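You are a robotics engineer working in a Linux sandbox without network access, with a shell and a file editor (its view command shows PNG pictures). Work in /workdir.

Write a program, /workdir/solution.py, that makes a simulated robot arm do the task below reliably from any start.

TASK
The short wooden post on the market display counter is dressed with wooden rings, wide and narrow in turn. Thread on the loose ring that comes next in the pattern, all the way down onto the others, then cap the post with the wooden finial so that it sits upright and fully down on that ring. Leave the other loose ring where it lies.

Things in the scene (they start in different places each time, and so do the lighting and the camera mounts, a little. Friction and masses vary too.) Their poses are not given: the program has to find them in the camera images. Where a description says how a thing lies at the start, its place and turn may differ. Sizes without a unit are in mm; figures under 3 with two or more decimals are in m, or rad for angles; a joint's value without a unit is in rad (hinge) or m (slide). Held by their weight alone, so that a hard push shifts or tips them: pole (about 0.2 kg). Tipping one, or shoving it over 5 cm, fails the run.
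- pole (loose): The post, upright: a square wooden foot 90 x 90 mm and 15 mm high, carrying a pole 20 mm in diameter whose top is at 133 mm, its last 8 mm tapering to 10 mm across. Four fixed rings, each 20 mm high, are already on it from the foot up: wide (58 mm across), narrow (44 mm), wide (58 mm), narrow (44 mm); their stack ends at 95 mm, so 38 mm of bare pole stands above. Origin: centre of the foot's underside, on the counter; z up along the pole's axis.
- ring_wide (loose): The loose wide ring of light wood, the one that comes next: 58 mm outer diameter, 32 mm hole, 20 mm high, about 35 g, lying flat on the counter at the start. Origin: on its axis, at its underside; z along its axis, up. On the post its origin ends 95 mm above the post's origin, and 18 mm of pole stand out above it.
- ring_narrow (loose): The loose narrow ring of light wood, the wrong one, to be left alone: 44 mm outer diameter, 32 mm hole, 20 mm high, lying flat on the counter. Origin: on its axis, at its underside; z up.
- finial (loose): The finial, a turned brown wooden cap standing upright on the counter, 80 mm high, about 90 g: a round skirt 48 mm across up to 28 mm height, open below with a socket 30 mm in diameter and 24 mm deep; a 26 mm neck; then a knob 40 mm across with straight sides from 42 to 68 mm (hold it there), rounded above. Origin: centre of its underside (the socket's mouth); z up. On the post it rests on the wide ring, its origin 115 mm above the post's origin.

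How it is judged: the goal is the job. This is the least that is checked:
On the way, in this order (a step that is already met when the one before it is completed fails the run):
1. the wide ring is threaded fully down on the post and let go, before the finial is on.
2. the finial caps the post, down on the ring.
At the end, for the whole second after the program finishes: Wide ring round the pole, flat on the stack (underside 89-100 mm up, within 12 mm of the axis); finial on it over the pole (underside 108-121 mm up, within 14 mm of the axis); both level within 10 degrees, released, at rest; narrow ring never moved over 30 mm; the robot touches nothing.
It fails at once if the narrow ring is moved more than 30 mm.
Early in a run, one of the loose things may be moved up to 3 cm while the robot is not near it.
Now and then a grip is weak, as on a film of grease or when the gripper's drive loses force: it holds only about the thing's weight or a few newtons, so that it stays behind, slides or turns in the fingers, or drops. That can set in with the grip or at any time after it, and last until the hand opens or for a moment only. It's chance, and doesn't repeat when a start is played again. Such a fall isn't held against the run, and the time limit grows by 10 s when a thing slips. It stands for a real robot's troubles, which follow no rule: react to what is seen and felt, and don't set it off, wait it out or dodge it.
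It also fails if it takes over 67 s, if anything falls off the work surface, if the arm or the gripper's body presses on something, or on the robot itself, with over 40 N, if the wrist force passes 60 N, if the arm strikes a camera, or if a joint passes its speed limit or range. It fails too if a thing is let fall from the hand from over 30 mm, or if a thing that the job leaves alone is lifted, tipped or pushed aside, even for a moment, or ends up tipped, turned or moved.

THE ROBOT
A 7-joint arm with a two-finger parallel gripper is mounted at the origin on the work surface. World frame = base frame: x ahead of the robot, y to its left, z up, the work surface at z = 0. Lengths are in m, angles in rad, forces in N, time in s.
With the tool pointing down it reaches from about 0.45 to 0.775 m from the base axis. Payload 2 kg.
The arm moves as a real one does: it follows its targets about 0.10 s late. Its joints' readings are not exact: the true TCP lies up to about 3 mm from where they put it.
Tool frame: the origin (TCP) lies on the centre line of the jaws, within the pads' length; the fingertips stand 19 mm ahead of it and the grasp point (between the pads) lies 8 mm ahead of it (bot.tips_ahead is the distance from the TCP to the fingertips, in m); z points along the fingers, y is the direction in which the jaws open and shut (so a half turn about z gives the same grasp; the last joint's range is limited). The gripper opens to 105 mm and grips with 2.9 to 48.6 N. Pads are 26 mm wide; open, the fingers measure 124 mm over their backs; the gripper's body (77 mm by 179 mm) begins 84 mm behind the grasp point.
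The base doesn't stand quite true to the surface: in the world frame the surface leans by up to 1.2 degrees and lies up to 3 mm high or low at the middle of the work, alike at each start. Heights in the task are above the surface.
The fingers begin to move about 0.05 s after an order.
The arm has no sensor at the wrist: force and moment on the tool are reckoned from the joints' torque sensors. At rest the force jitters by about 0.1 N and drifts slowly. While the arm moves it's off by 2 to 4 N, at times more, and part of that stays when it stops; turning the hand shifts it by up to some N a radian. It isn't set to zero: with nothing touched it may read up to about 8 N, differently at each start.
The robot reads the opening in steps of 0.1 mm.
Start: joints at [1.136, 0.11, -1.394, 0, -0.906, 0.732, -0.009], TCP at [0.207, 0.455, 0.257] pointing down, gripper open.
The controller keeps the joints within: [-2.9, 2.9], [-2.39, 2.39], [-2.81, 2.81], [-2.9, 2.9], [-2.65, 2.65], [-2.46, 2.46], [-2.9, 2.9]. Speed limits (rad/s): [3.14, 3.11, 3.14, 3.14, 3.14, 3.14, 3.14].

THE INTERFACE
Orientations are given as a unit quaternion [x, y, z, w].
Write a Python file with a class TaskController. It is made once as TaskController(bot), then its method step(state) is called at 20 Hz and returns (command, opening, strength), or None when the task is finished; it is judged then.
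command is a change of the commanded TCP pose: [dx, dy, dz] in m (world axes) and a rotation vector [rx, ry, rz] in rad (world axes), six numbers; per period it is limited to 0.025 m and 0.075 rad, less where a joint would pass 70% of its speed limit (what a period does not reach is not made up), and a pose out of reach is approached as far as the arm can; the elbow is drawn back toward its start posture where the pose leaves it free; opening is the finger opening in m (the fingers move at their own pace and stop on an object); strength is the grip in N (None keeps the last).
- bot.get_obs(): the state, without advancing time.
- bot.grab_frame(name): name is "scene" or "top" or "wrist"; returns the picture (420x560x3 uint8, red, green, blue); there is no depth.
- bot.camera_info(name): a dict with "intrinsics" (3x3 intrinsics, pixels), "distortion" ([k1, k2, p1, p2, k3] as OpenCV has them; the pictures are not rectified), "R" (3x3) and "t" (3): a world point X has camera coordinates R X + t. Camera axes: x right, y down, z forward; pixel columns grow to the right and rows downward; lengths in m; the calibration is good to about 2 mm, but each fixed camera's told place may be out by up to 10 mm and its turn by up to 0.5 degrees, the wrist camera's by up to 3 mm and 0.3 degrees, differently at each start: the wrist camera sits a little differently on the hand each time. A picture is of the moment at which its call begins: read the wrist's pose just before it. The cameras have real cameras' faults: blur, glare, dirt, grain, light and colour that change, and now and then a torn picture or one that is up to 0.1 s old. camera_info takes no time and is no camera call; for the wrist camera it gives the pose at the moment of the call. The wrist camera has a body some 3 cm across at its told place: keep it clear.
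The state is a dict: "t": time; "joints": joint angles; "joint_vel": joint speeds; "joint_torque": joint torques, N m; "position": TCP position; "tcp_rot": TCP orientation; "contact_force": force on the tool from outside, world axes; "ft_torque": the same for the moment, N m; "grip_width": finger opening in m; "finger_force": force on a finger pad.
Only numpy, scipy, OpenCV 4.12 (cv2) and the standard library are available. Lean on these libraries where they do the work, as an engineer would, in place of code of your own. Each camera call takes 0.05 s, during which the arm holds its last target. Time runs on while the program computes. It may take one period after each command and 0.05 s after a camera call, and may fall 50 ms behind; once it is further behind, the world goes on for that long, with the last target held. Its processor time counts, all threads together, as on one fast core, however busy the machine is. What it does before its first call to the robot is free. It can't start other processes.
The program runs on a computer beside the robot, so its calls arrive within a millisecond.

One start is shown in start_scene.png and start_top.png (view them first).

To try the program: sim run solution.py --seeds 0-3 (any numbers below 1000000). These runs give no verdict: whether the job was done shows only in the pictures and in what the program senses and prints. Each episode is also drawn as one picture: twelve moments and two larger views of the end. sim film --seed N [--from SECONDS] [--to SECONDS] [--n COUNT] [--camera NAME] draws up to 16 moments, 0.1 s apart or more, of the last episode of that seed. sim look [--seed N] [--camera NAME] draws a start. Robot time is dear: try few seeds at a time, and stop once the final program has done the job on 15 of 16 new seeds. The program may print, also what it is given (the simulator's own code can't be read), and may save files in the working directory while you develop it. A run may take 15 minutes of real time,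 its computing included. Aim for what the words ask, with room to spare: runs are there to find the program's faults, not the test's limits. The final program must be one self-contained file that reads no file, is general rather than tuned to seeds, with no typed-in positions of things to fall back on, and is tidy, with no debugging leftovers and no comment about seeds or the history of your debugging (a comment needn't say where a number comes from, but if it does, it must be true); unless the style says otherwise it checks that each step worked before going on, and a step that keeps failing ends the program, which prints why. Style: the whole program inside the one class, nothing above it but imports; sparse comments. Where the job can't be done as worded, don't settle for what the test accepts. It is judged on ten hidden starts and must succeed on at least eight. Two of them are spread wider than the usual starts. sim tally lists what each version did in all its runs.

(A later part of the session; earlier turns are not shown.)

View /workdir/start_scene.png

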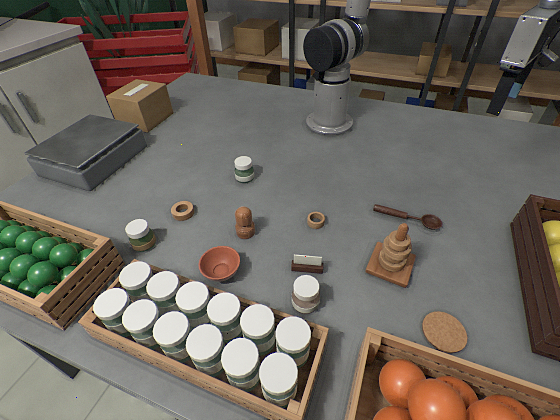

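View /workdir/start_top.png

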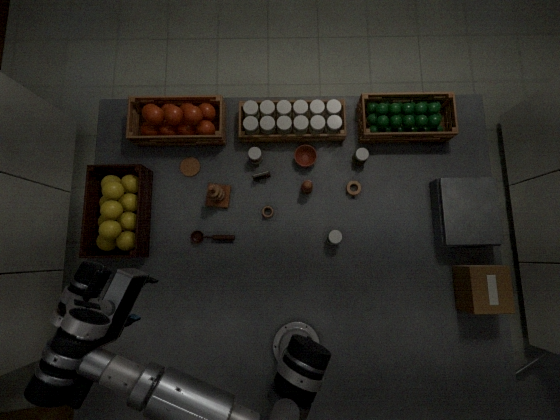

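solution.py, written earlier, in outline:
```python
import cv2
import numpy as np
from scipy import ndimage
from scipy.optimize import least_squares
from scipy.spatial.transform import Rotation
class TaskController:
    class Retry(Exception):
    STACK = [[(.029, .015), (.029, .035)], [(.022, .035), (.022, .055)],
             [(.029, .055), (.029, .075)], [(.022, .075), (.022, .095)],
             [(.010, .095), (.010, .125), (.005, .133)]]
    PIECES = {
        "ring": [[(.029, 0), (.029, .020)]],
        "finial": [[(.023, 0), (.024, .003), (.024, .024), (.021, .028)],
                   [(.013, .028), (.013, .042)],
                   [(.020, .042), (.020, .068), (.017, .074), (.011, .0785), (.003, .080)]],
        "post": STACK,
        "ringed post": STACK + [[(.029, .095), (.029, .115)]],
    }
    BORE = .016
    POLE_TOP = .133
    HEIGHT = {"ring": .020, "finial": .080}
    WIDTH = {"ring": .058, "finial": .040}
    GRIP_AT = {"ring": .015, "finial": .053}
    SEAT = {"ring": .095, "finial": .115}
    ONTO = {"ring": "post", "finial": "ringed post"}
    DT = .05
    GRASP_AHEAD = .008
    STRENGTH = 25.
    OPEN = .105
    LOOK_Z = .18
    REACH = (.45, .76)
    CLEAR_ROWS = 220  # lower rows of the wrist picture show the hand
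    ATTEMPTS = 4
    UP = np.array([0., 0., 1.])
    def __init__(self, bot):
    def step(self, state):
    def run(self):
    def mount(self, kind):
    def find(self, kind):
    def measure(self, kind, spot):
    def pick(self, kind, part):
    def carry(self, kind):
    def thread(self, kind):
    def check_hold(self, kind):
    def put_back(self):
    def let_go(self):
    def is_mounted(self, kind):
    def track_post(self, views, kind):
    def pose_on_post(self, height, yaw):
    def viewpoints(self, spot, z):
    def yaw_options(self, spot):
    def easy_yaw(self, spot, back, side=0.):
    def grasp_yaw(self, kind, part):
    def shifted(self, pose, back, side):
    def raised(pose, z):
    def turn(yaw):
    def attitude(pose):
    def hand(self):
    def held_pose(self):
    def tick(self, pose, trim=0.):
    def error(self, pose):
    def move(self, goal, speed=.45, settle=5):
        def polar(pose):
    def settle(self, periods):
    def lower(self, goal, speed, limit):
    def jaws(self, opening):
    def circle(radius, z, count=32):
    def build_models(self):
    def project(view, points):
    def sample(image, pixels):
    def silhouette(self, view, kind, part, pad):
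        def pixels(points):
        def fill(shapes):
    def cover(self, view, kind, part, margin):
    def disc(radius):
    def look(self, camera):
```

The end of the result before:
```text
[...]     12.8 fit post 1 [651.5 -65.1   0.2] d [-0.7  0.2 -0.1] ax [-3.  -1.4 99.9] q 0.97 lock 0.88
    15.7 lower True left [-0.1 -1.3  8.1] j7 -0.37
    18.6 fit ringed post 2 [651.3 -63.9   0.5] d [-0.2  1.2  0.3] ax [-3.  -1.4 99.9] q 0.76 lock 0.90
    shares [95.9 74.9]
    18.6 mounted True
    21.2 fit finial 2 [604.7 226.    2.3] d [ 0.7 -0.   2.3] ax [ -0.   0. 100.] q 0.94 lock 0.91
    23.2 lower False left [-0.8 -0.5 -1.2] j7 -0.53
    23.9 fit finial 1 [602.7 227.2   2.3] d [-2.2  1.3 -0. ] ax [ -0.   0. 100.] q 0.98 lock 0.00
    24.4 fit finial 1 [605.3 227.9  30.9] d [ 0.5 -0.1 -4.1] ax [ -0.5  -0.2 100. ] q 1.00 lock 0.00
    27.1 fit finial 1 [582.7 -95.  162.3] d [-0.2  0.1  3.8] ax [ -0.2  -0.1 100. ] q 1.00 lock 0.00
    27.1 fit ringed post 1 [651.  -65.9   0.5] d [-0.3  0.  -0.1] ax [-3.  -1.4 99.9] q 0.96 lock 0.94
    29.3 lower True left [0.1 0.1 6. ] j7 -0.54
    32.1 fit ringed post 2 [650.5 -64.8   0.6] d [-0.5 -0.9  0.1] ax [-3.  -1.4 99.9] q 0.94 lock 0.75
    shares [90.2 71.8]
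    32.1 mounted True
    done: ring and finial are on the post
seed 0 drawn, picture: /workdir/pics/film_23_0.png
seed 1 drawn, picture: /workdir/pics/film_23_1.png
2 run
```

```bash
cd /workdir; cat > show.py <<'E'
import sys,pickle,cv2,numpy as np
from solution import TaskController as T
s=T.__new__(T); s.build_models()
L=pickle.load(open(sys.argv[1],'rb')); ims=[]
for i,(c,info,im,o) in enumerate(L['im']):
    if c!='wrist': continue
    v=s.develop(c,info,im); d=cv2.undistort(im,info['intrinsics'],info['distortion'])[...,::-1].copy()
    for ids,kind,start,fr,k,r,h in L['fit']:
        if i in ids:
            for p in s.outline(v,kind,r[0])[1]: cv2.circle(d,tuple(np.round(p).astype(int)),0,(0,255,0),-1)
    cv2.putText(d,'%d t=%.1f'%(i,o['t']),(5,15),0,.5,(0,0,255)); ims.append(d[:320])
a,b=(int(x) for x in sys.argv[2:4]) if len(sys.argv)>2 else (0,20)
ims=ims[a:b]
while len(ims)%4: ims.append(ims[0]*0)
cv2.imwrite('m.png',np.vstack([np.hstack(ims[i:i+4]) for i in range(0,len(ims),4)]))
E
python3 show.py d/r_1799213385053675785.pkl 0 12; cp m.png m0.png;python3 show.py d/r_1799213385059356972.pkl
python3 -c "
import pickle,numpy as np
np.set_printoptions(precision=1,suppress=True,linewidth=150)
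for st,p,ph,h in pickle.load(open('d/r_1799213385059356972.pkl','rb'))['st']:
  if 8.4<st['t']<10.9 or 13.5<st['t']<16.8: print('%.2f'%st['t'],ph,'z %.1f'%(p[2]*1e3),(st['position']-p[:3])*1e3,st['contact_force'],'%.1f %.1f'%(st['grip_width']*1e3,st['finger_force']))"
```

View /workdir/m0.png

View /workdir/m.png

```text
8.43  z 73.1 [ 0.8  2.9 -0.1] [-6.2 -2.2 -1.1] 78.0 0.0
8.47 lower z 69.8 [0.8 2.8 1.7] [-6.1 -1.9 -0.7] 78.0 0.0
8.53 lower z 66.5 [1.2 2.3 5.2] [-6.1 -1.7  0.1] 78.0 0.0
8.57 lower z 63.1 [1.8 1.3 8.5] [-6.3 -1.8  0.2] 78.0 0.0
8.62 lower z 59.8 [ 2.5  0.1 10.8] [-6.3 -1.2  0.9] 78.0 0.0
8.68 lower z 56.5 [ 2.3 -0.6 11.3] [-6.2 -2.2  0.6] 78.0 0.0
8.72 lower z 53.1 [ 1.4 -0.8 10.9] [-6.1 -1.8  0. ] 78.0 0.0
8.78 lower z 49.8 [ 0.4 -0.6 10.1] [-5.7 -1.2 -0.1] 78.0 0.0
8.82 lower z 46.5 [-0.3 -0.4  9.5] [-6.4 -1.8  0.5] 78.0 0.0
8.88 lower z 43.1 [-0.7 -0.3  9.2] [-6.4 -1.6  1. ] 78.0 0.0
8.93 lower z 39.8 [-0.8 -0.2  9. ] [-6.4 -1.7  0.8] 78.0 0.0
8.97 lower z 36.5 [-0.8 -0.2  9. ] [-6.6 -1.2  0.2] 78.0 0.0
9.03 lower z 33.1 [-0.7 -0.3  9. ] [-6.1 -2.2 -0.2] 78.0 0.0
9.07 lower z 29.8 [-0.6 -0.3  9. ] [-5.6 -2.2 -0.1] 78.0 0.0
9.12 lower z 26.5 [-0.5 -0.4  9. ] [-6.  -2.7  0.5] 78.0 0.0
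9.18 lower z 23.1 [-0.5 -0.4  8.9] [-5.3 -2.9  0.7] 78.0 0.0
9.22 lower z 23.1 [-0.5 -0.4  5.6] [-5.2 -2.2  1. ] 78.0 0.0
9.28 lower z 23.1 [-0.5 -0.4  2.3] [-5.7 -1.8 -0.3] 78.0 0.0
9.32 lower z 23.1 [-0.9 -0.2 -0.3] [-5.8 -1.1  0. ] 78.0 0.0
9.38  z 23.1 [-1.2  0.  -1.2] [-5.8 -1.5  0.2] 78.0 0.0
9.43  z 23.1 [-1.  -0.1 -1.1] [-5.6 -1.5  0.5] 78.0 0.0
9.47  z 23.1 [-1.  -0.1 -1.1] [-5.6 -1.6  0.5] 78.0 0.0
9.53  z 23.1 [-1.  -0.1 -1.2] [-5.7 -1.5  0.4] 78.0 0.0
9.57  z 23.1 [-0.9 -0.1 -1.2] [-5.6 -1.5  0.5] 78.0 0.0
9.62  z 23.1 [-0.9 -0.2 -1.1] [-5.6 -1.5  0.6] 74.3 0.0
9.68  z 23.1 [-0.9 -0.2 -1.2] [-5.4 -1.3  0.5] 67.2 0.0
9.72  z 23.1 [-1.  -0.5 -1.1] [-5.5 -1.4  0.6] 59.2 0.1
9.78  z 23.1 [-1.1 -0.5 -1.1] [-5.8 -1.2  0.7] 58.0 25.0
9.82  z 23.1 [-1.1 -0.5 -1.2] [-5.8 -1.2  0.7] 58.0 25.0
9.88  z 24.6 [-1.1 -0.5 -2.6] [-5.7 -1.1  0.7] 58.0 25.0
10.07  z 28.8 [-1.1 -0.5 -6.8] [-5.7 -1.2  0.8] 58.0 25.0
10.12  z 34.8 [ -1.1  -0.5 -12.8] [-5.8 -1.1  0.8] 58.0 25.0
10.18  z 41.5 [ -1.   -0.6 -19. ] [-5.1 -1.3 -0.8] 58.0 25.0
10.22  z 47.5 [ -1.2  -0.5 -22. ] [-5.3 -1.9 -2.8] 58.0 25.0
10.28  z 51.7 [ -1.5   0.1 -20.1] [-5.8 -2.1 -2.2] 58.0 25.0
10.32  z 53.1 [ -0.8   0.  -13.8] [-5.8 -1.9 -0.9] 58.0 25.0
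10.38  z 53.1 [ 0.6 -0.5 -6.2] [-5.  -2.1 -0.6] 58.0 25.0
10.43  z 53.1 [ 1.8 -1.  -0.7] [-5.1 -1.9  0.1] 58.0 25.0
10.47  z 55.0 [ 2.2 -1.1 -0.2] [-4.4 -1.5 -0. ] 58.0 25.0
10.68  z 60.7 [ 1.3 -0.5 -5.8] [-4.4 -1.4 -1. ] 58.0 25.0
10.72  z 69.7 [  0.8  -0.2 -14.8] [-3.6 -2.  -0.8] 58.0 25.0
10.78  z 81.5 [ -0.9   0.8 -26. ] [-4.3 -2.  -1.7] 58.0 25.0
10.82  z 95.6 [ -2.3   1.7 -35.7] [-3.8 -1.  -2.6] 58.0 25.0
10.88  z 111.0 [ -2.7   1.9 -42.1] [-3.5 -1.1 -2.9] 58.0 25.0
13.53  z 175.0 [-1.7 -3.1 -1.3] [-2.9 -2.3  0.2] 58.0 25.0
13.57  z 175.0 [-1.5 -2.6 -0.9] [-3.4 -2.6  0.5] 58.0 25.0
13.62  z 175.0 [-1.4 -2.1 -0.8] [-3.3 -2.7 -0.3] 58.0 25.0
13.68 lower z 173.5 [-1.1 -1.5  1.1] [-3.1 -2.7 -0.2] 58.0 25.0
13.72 lower z 172.0 [-0.6 -0.9  3. ] [-3.4 -2.3 -0.6] 58.0 25.0
13.78 lower z 170.5 [-0.1 -0.4  4.8] [-2.9 -2.3 -0.9] 58.0 25.0
13.82 lower z 169.0 [0.4 0.  6.1] [-2.8 -2.2 -0.8] 58.0 25.0
13.88 lower z 167.5 [0.7 0.6 7. ] [-3.  -1.9 -0.9] 58.0 25.0
13.93 lower z 166.0 [1.3 0.9 7.6] [-3.6 -1.9 -1.3] 58.0 25.0
13.97 lower z 164.5 [2.3 0.9 8.1] [-3.1 -1.7 -0.3] 58.0 25.0
14.03 lower z 163.0 [2.4 0.9 7.8] [-3.  -1.9 -0.5] 58.0 25.0
14.07 lower z 161.5 [1.8 0.9 7. ] [-3.1 -1.5 -0.1] 58.0 25.0
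14.12 lower z 160.0 [1.  1.  6.2] [-3.1 -1.7 -0.2] 58.0 25.0
14.18 lower z 158.5 [0.3 1.  5.6] [-2.8 -1.6 -0. ] 58.0 25.0
14.22 lower z 157.0 [-0.1  1.1  5.2] [-2.3 -1.5 -0. ] 58.0 25.0
14.28 lower z 155.5 [-0.3  1.1  5. ] [-3.  -1.6  0.1] 58.0 25.0
14.32 lower z 154.0 [-0.4  1.   4.9] [-3.3 -1.8 -0.1] 58.0 25.0
14.38 lower z 152.5 [-0.4  1.   4.8] [-3.7 -1.9 -0.3] 58.0 25.0
14.43 lower z 151.0 [-0.3  1.   4.7] [-3.6 -1.9 -0.6] 58.0 25.0
14.47 lower z 149.5 [-0.3  0.9  4.6] [-4.  -1.9 -0.7] 58.0 25.0
14.53 lower z 148.0 [-0.3  0.9  4.5] [-4.1 -1.8 -0.8] 58.0 25.0
14.57 lower z 146.5 [-0.2  0.9  4.4] [-3.7 -1.7 -0.7] 58.0 25.0
14.62 lower z 145.0 [-0.2  0.9  4.4] [-3.5 -1.4 -0.8] 58.0 25.0
14.68 lower z 143.5 [-0.2  0.8  4.4] [-3.6 -1.4 -0.6] 58.0 25.0
14.72 lower z 142.0 [-0.1  0.8  4.4] [-3.3 -1.7 -0.3] 58.0 25.0
14.78 lower z 140.5 [-0.1  0.8  4.3] [-3.5 -1.8 -0.6] 58.0 25.0
14.82 lower z 139.0 [-0.1  0.8  4.3] [-3.3 -1.7 -0.2] 58.0 25.0
14.88 lower z 137.5 [-0.1  0.7  4.3] [-3.5 -1.3 -0.6] 58.0 25.0
14.93 lower z 136.0 [-0.   0.7  4.3] [-4.2 -1.1 -0.2] 58.0 25.0
14.97 lower z 134.5 [-0.   0.7  4.3] [-3.8 -1.6 -0.3] 58.0 25.0
15.03 lower z 133.0 [-0.   0.6  4.3] [-3.7 -2.  -0.4] 58.0 25.0
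15.07 lower z 131.5 [-0.1  0.2  4.3] [-3.6 -2.1 -0.4] 58.0 25.0
15.12 lower z 130.0 [-0.1 -0.3  4.3] [-4.2 -2.8  0.4] 58.0 25.0
15.18 lower z 128.5 [-0.1 -0.7  4.3] [-3.9 -2.8 -0.2] 58.0 25.0
15.22 lower z 127.0 [-0.2 -0.9  4.3] [-4.  -2.6 -0.7] 58.0 25.0
15.28 lower z 125.5 [-0.2 -1.1  4.3] [-4.1 -2.4 -1.1] 58.0 25.0
15.32 lower z 124.0 [-0.2 -1.1  4.3] [-3.9 -2.6 -1.1] 58.0 25.0
15.38 lower z 122.5 [-0.2 -1.1  4.3] [-3.7 -2.9 -0.7] 58.0 25.0
15.43 lower z 121.0 [-0.2 -1.1  4.3] [-3.5 -2.8 -0.5] 58.0 25.0
15.47 lower z 119.5 [-0.2 -1.2  4.3] [-3.5 -3.1 -0.5] 58.0 25.0
15.53 lower z 118.0 [-0.2 -1.2  4.3] [-3.6 -3.  -0.9] 58.0 25.0
15.57 lower z 116.5 [-0.2 -1.2  4.3] [-3.8 -3.2 -1.2] 58.0 25.0
15.62 lower z 120.2 [-0.1 -1.2  0. ] [-7.8 -2.1 16.4] 58.0 25.0
15.68  z 120.2 [ 0.  -1.2 -0. ] [-7.5 -2.6 13.9] 58.0 25.0
15.72  z 120.2 [ 0.1 -1.3 -0. ] [-7.4 -2.6 13.9] 58.0 25.0
15.78  z 120.2 [ 0.1 -1.2 -0.5] [-3.9 -3.1 -1.9] 61.9 0.0
15.82  z 120.2 [ 0.  -1.2 -0.5] [-4.5 -2.8 -2. ] 68.8 0.0
15.88  z 120.2 [ 0.1 -1.2 -0.4] [-4.4 -3.  -1. ] 75.8 0.0
15.93  z 120.2 [ 0.1 -1.3 -0.4] [-4.5 -2.7 -1.1] 78.6 0.0
15.97  z 120.2 [ 0.1 -1.3 -0.4] [-4.6 -2.8 -1.5] 79.5 0.0
16.02  z 120.2 [ 0.1 -1.2 -0.5] [-4.8 -2.9 -1.4] 79.8 0.0
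16.07  z 120.2 [ 0.1 -1.2 -0.4] [-4.6 -2.9 -1.2] 79.9 0.0
16.12  z 122.3 [ 0.1 -1.3 -2.5] [-4.6 -3.  -1.2] 79.9 0.0
16.18  z 128.3 [ 0.1 -1.3 -8.6] [-4.7 -2.8 -1.3] 80.1 0.0
16.23  z 137.7 [  0.   -1.7 -17.9] [-4.8 -2.9 -1.1] 80.1 0.0
16.27  z 149.1 [ -0.5  -1.7 -28.8] [-4.  -2.4 -2.5] 80.1 0.0
16.32  z 161.2 [ -2.6  -1.5 -37.3] [-4.2 -2.4 -3.9] 80.1 0.0
16.38  z 172.7 [ -3.4  -1.4 -40. ] [-4.7 -4.3 -3.6] 80.1 0.0
16.43  z 182.0 [ -2.4  -1.4 -36.6] [-3.6 -4.4 -1.6] 80.1 0.0
16.48  z 188.0 [ -0.7  -1.3 -28.8] [-4.5 -3.  -1.9] 80.1 0.0
16.52  z 190.2 [  0.5  -1.3 -18.4] [-4.  -2.1 -0.7] 80.1 0.0
16.57  z 189.8 [ 2.2 -2.7 -8.2] [-4.1 -2.4  0. ] 80.1 0.0
16.62  z 188.7 [ 5.4 -6.7 -0.9] [-4.2 -2.   0.7] 80.1 0.0
16.68  z 187.0 [  9.6 -12.5   3.1] [-5.1 -2.7 -0.5] 83.8 0.0
16.73  z 184.9 [ 13.8 -18.5   6. ] [-3.6 -3.3  0.8] 90.7 0.0
16.77  z 182.6 [ 16.9 -23.1   7.4] [-2.9 -4.3  0. ] 98.7 0.0
```

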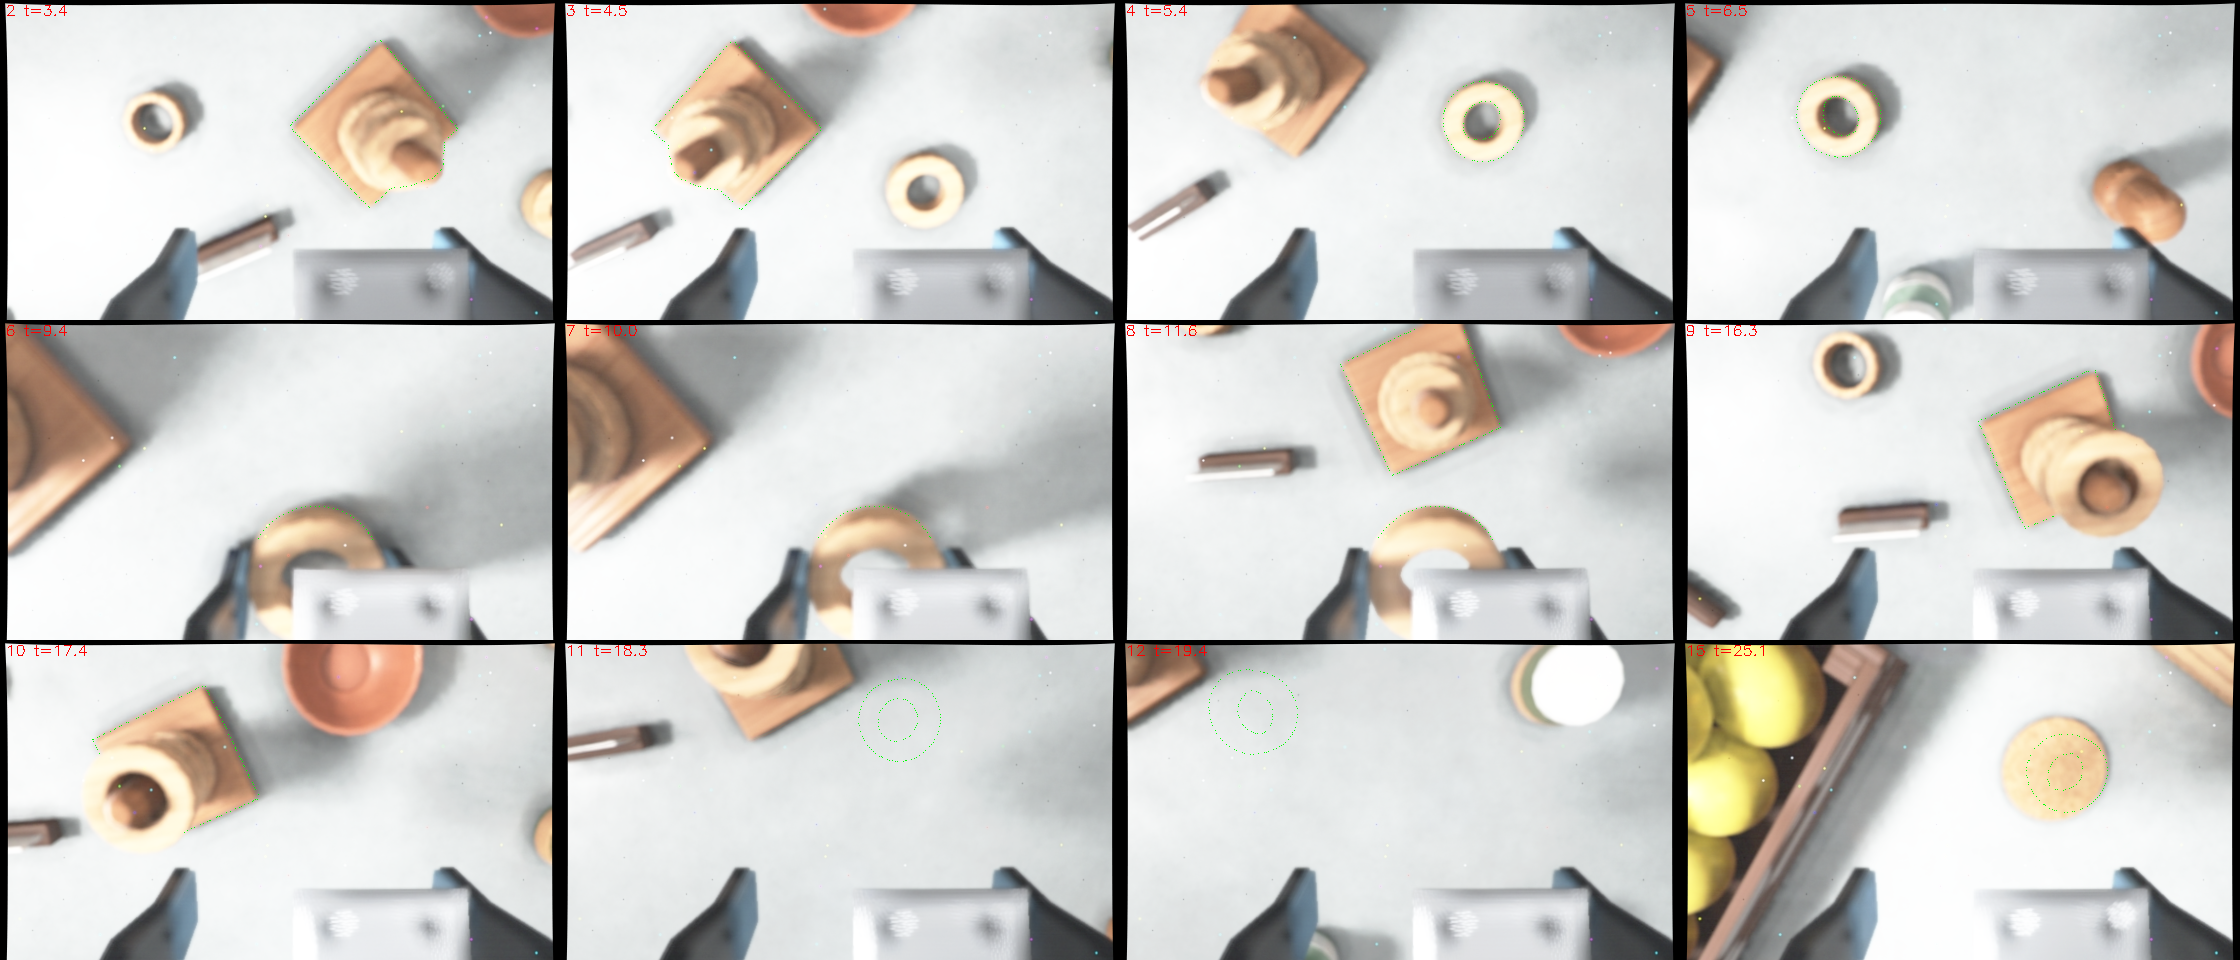

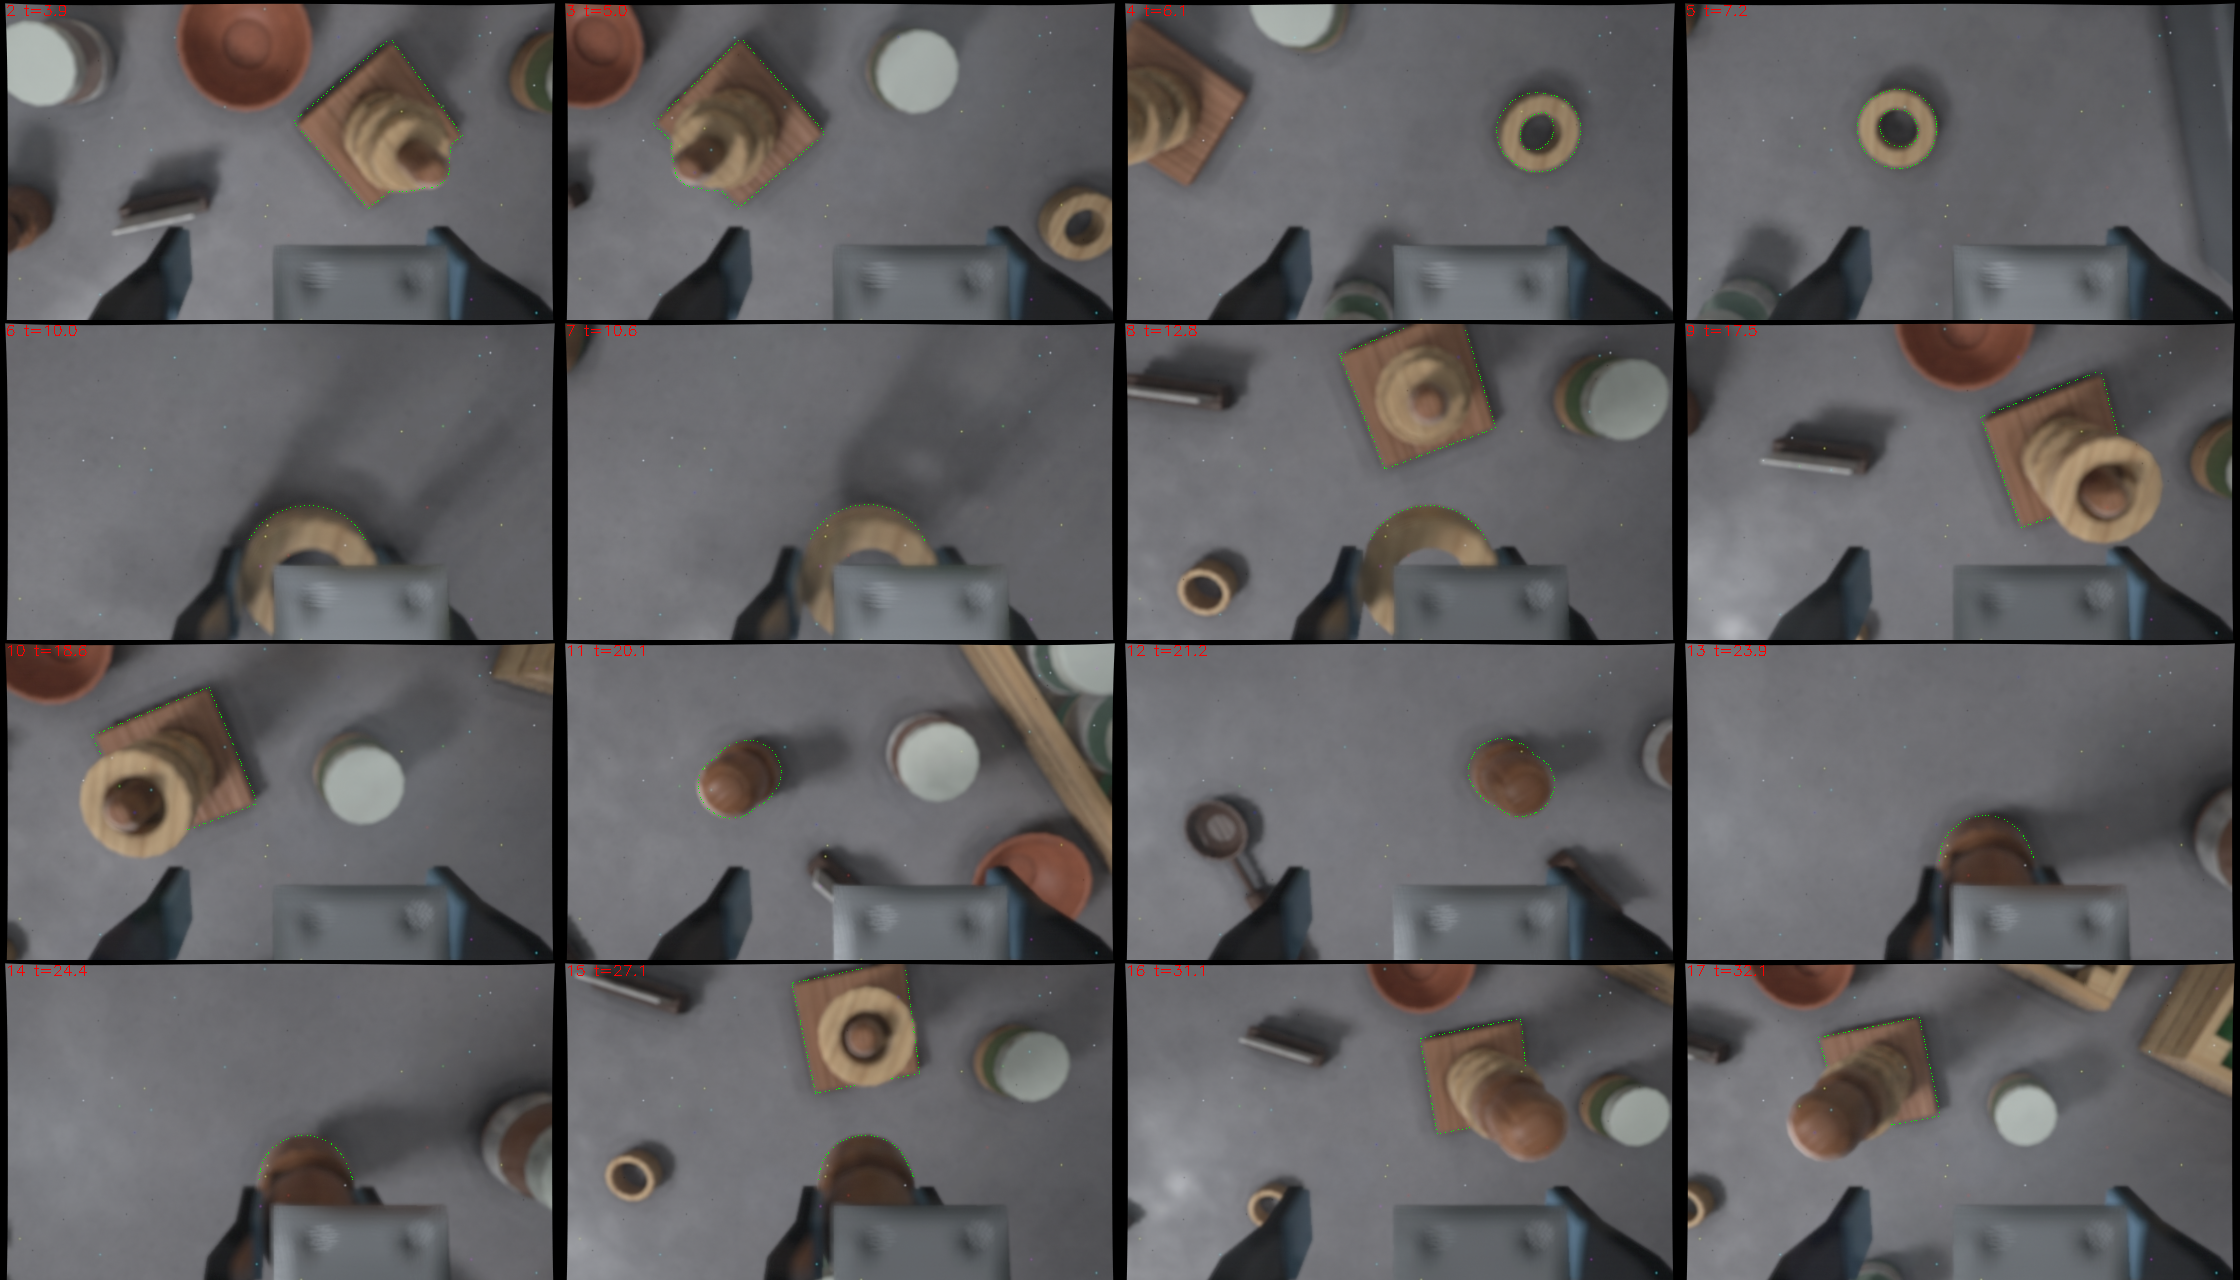

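```bash
cd /workdir; cat > v2.py <<'E'
import pickle,cv2,numpy as np,glob
from solution import TaskController as T
s=T.__new__(T); s.build_models(); rows=[]
for f in glob.glob('d/r_*.pkl'):
    L=pickle.load(open(f,'rb')); row=[];row2=[]
    for ids,kind,start,fr,k,r,h in L['fit']:
        if 'post' in kind:
            for i in ids[:2]:
                v=s.develop(*L['im'][i][:3]); im=v['image']; top=r[0][0]+r[0][1][:,2]*.125
                c=s.project(v,top)
                f1=np.log((im[...,0]+.1)/(im[...,1]+.1))
                for rr,a in ((row,np.clip(f1*500,0,255)),(row2,v['wood']*500)):
                    d=cv2.merge([a.astype('u1')]*3)
                    for p in s.project(v,s.circle(.01,0)+top): cv2.circle(d,tuple(np.round(p).astype(int)),0,(0,255,0),-1)
                    rr.append(cv2.resize(cv2.getRectSubPix(d,(160,160),tuple(c)),None,fx=2,fy=2))
    rows+=[np.hstack((x+x)[:6]) for x in (row,row2)]
cv2.imwrite('m.png',np.vstack(rows))
E
python3 v2.py
```

View /workdir/m.png

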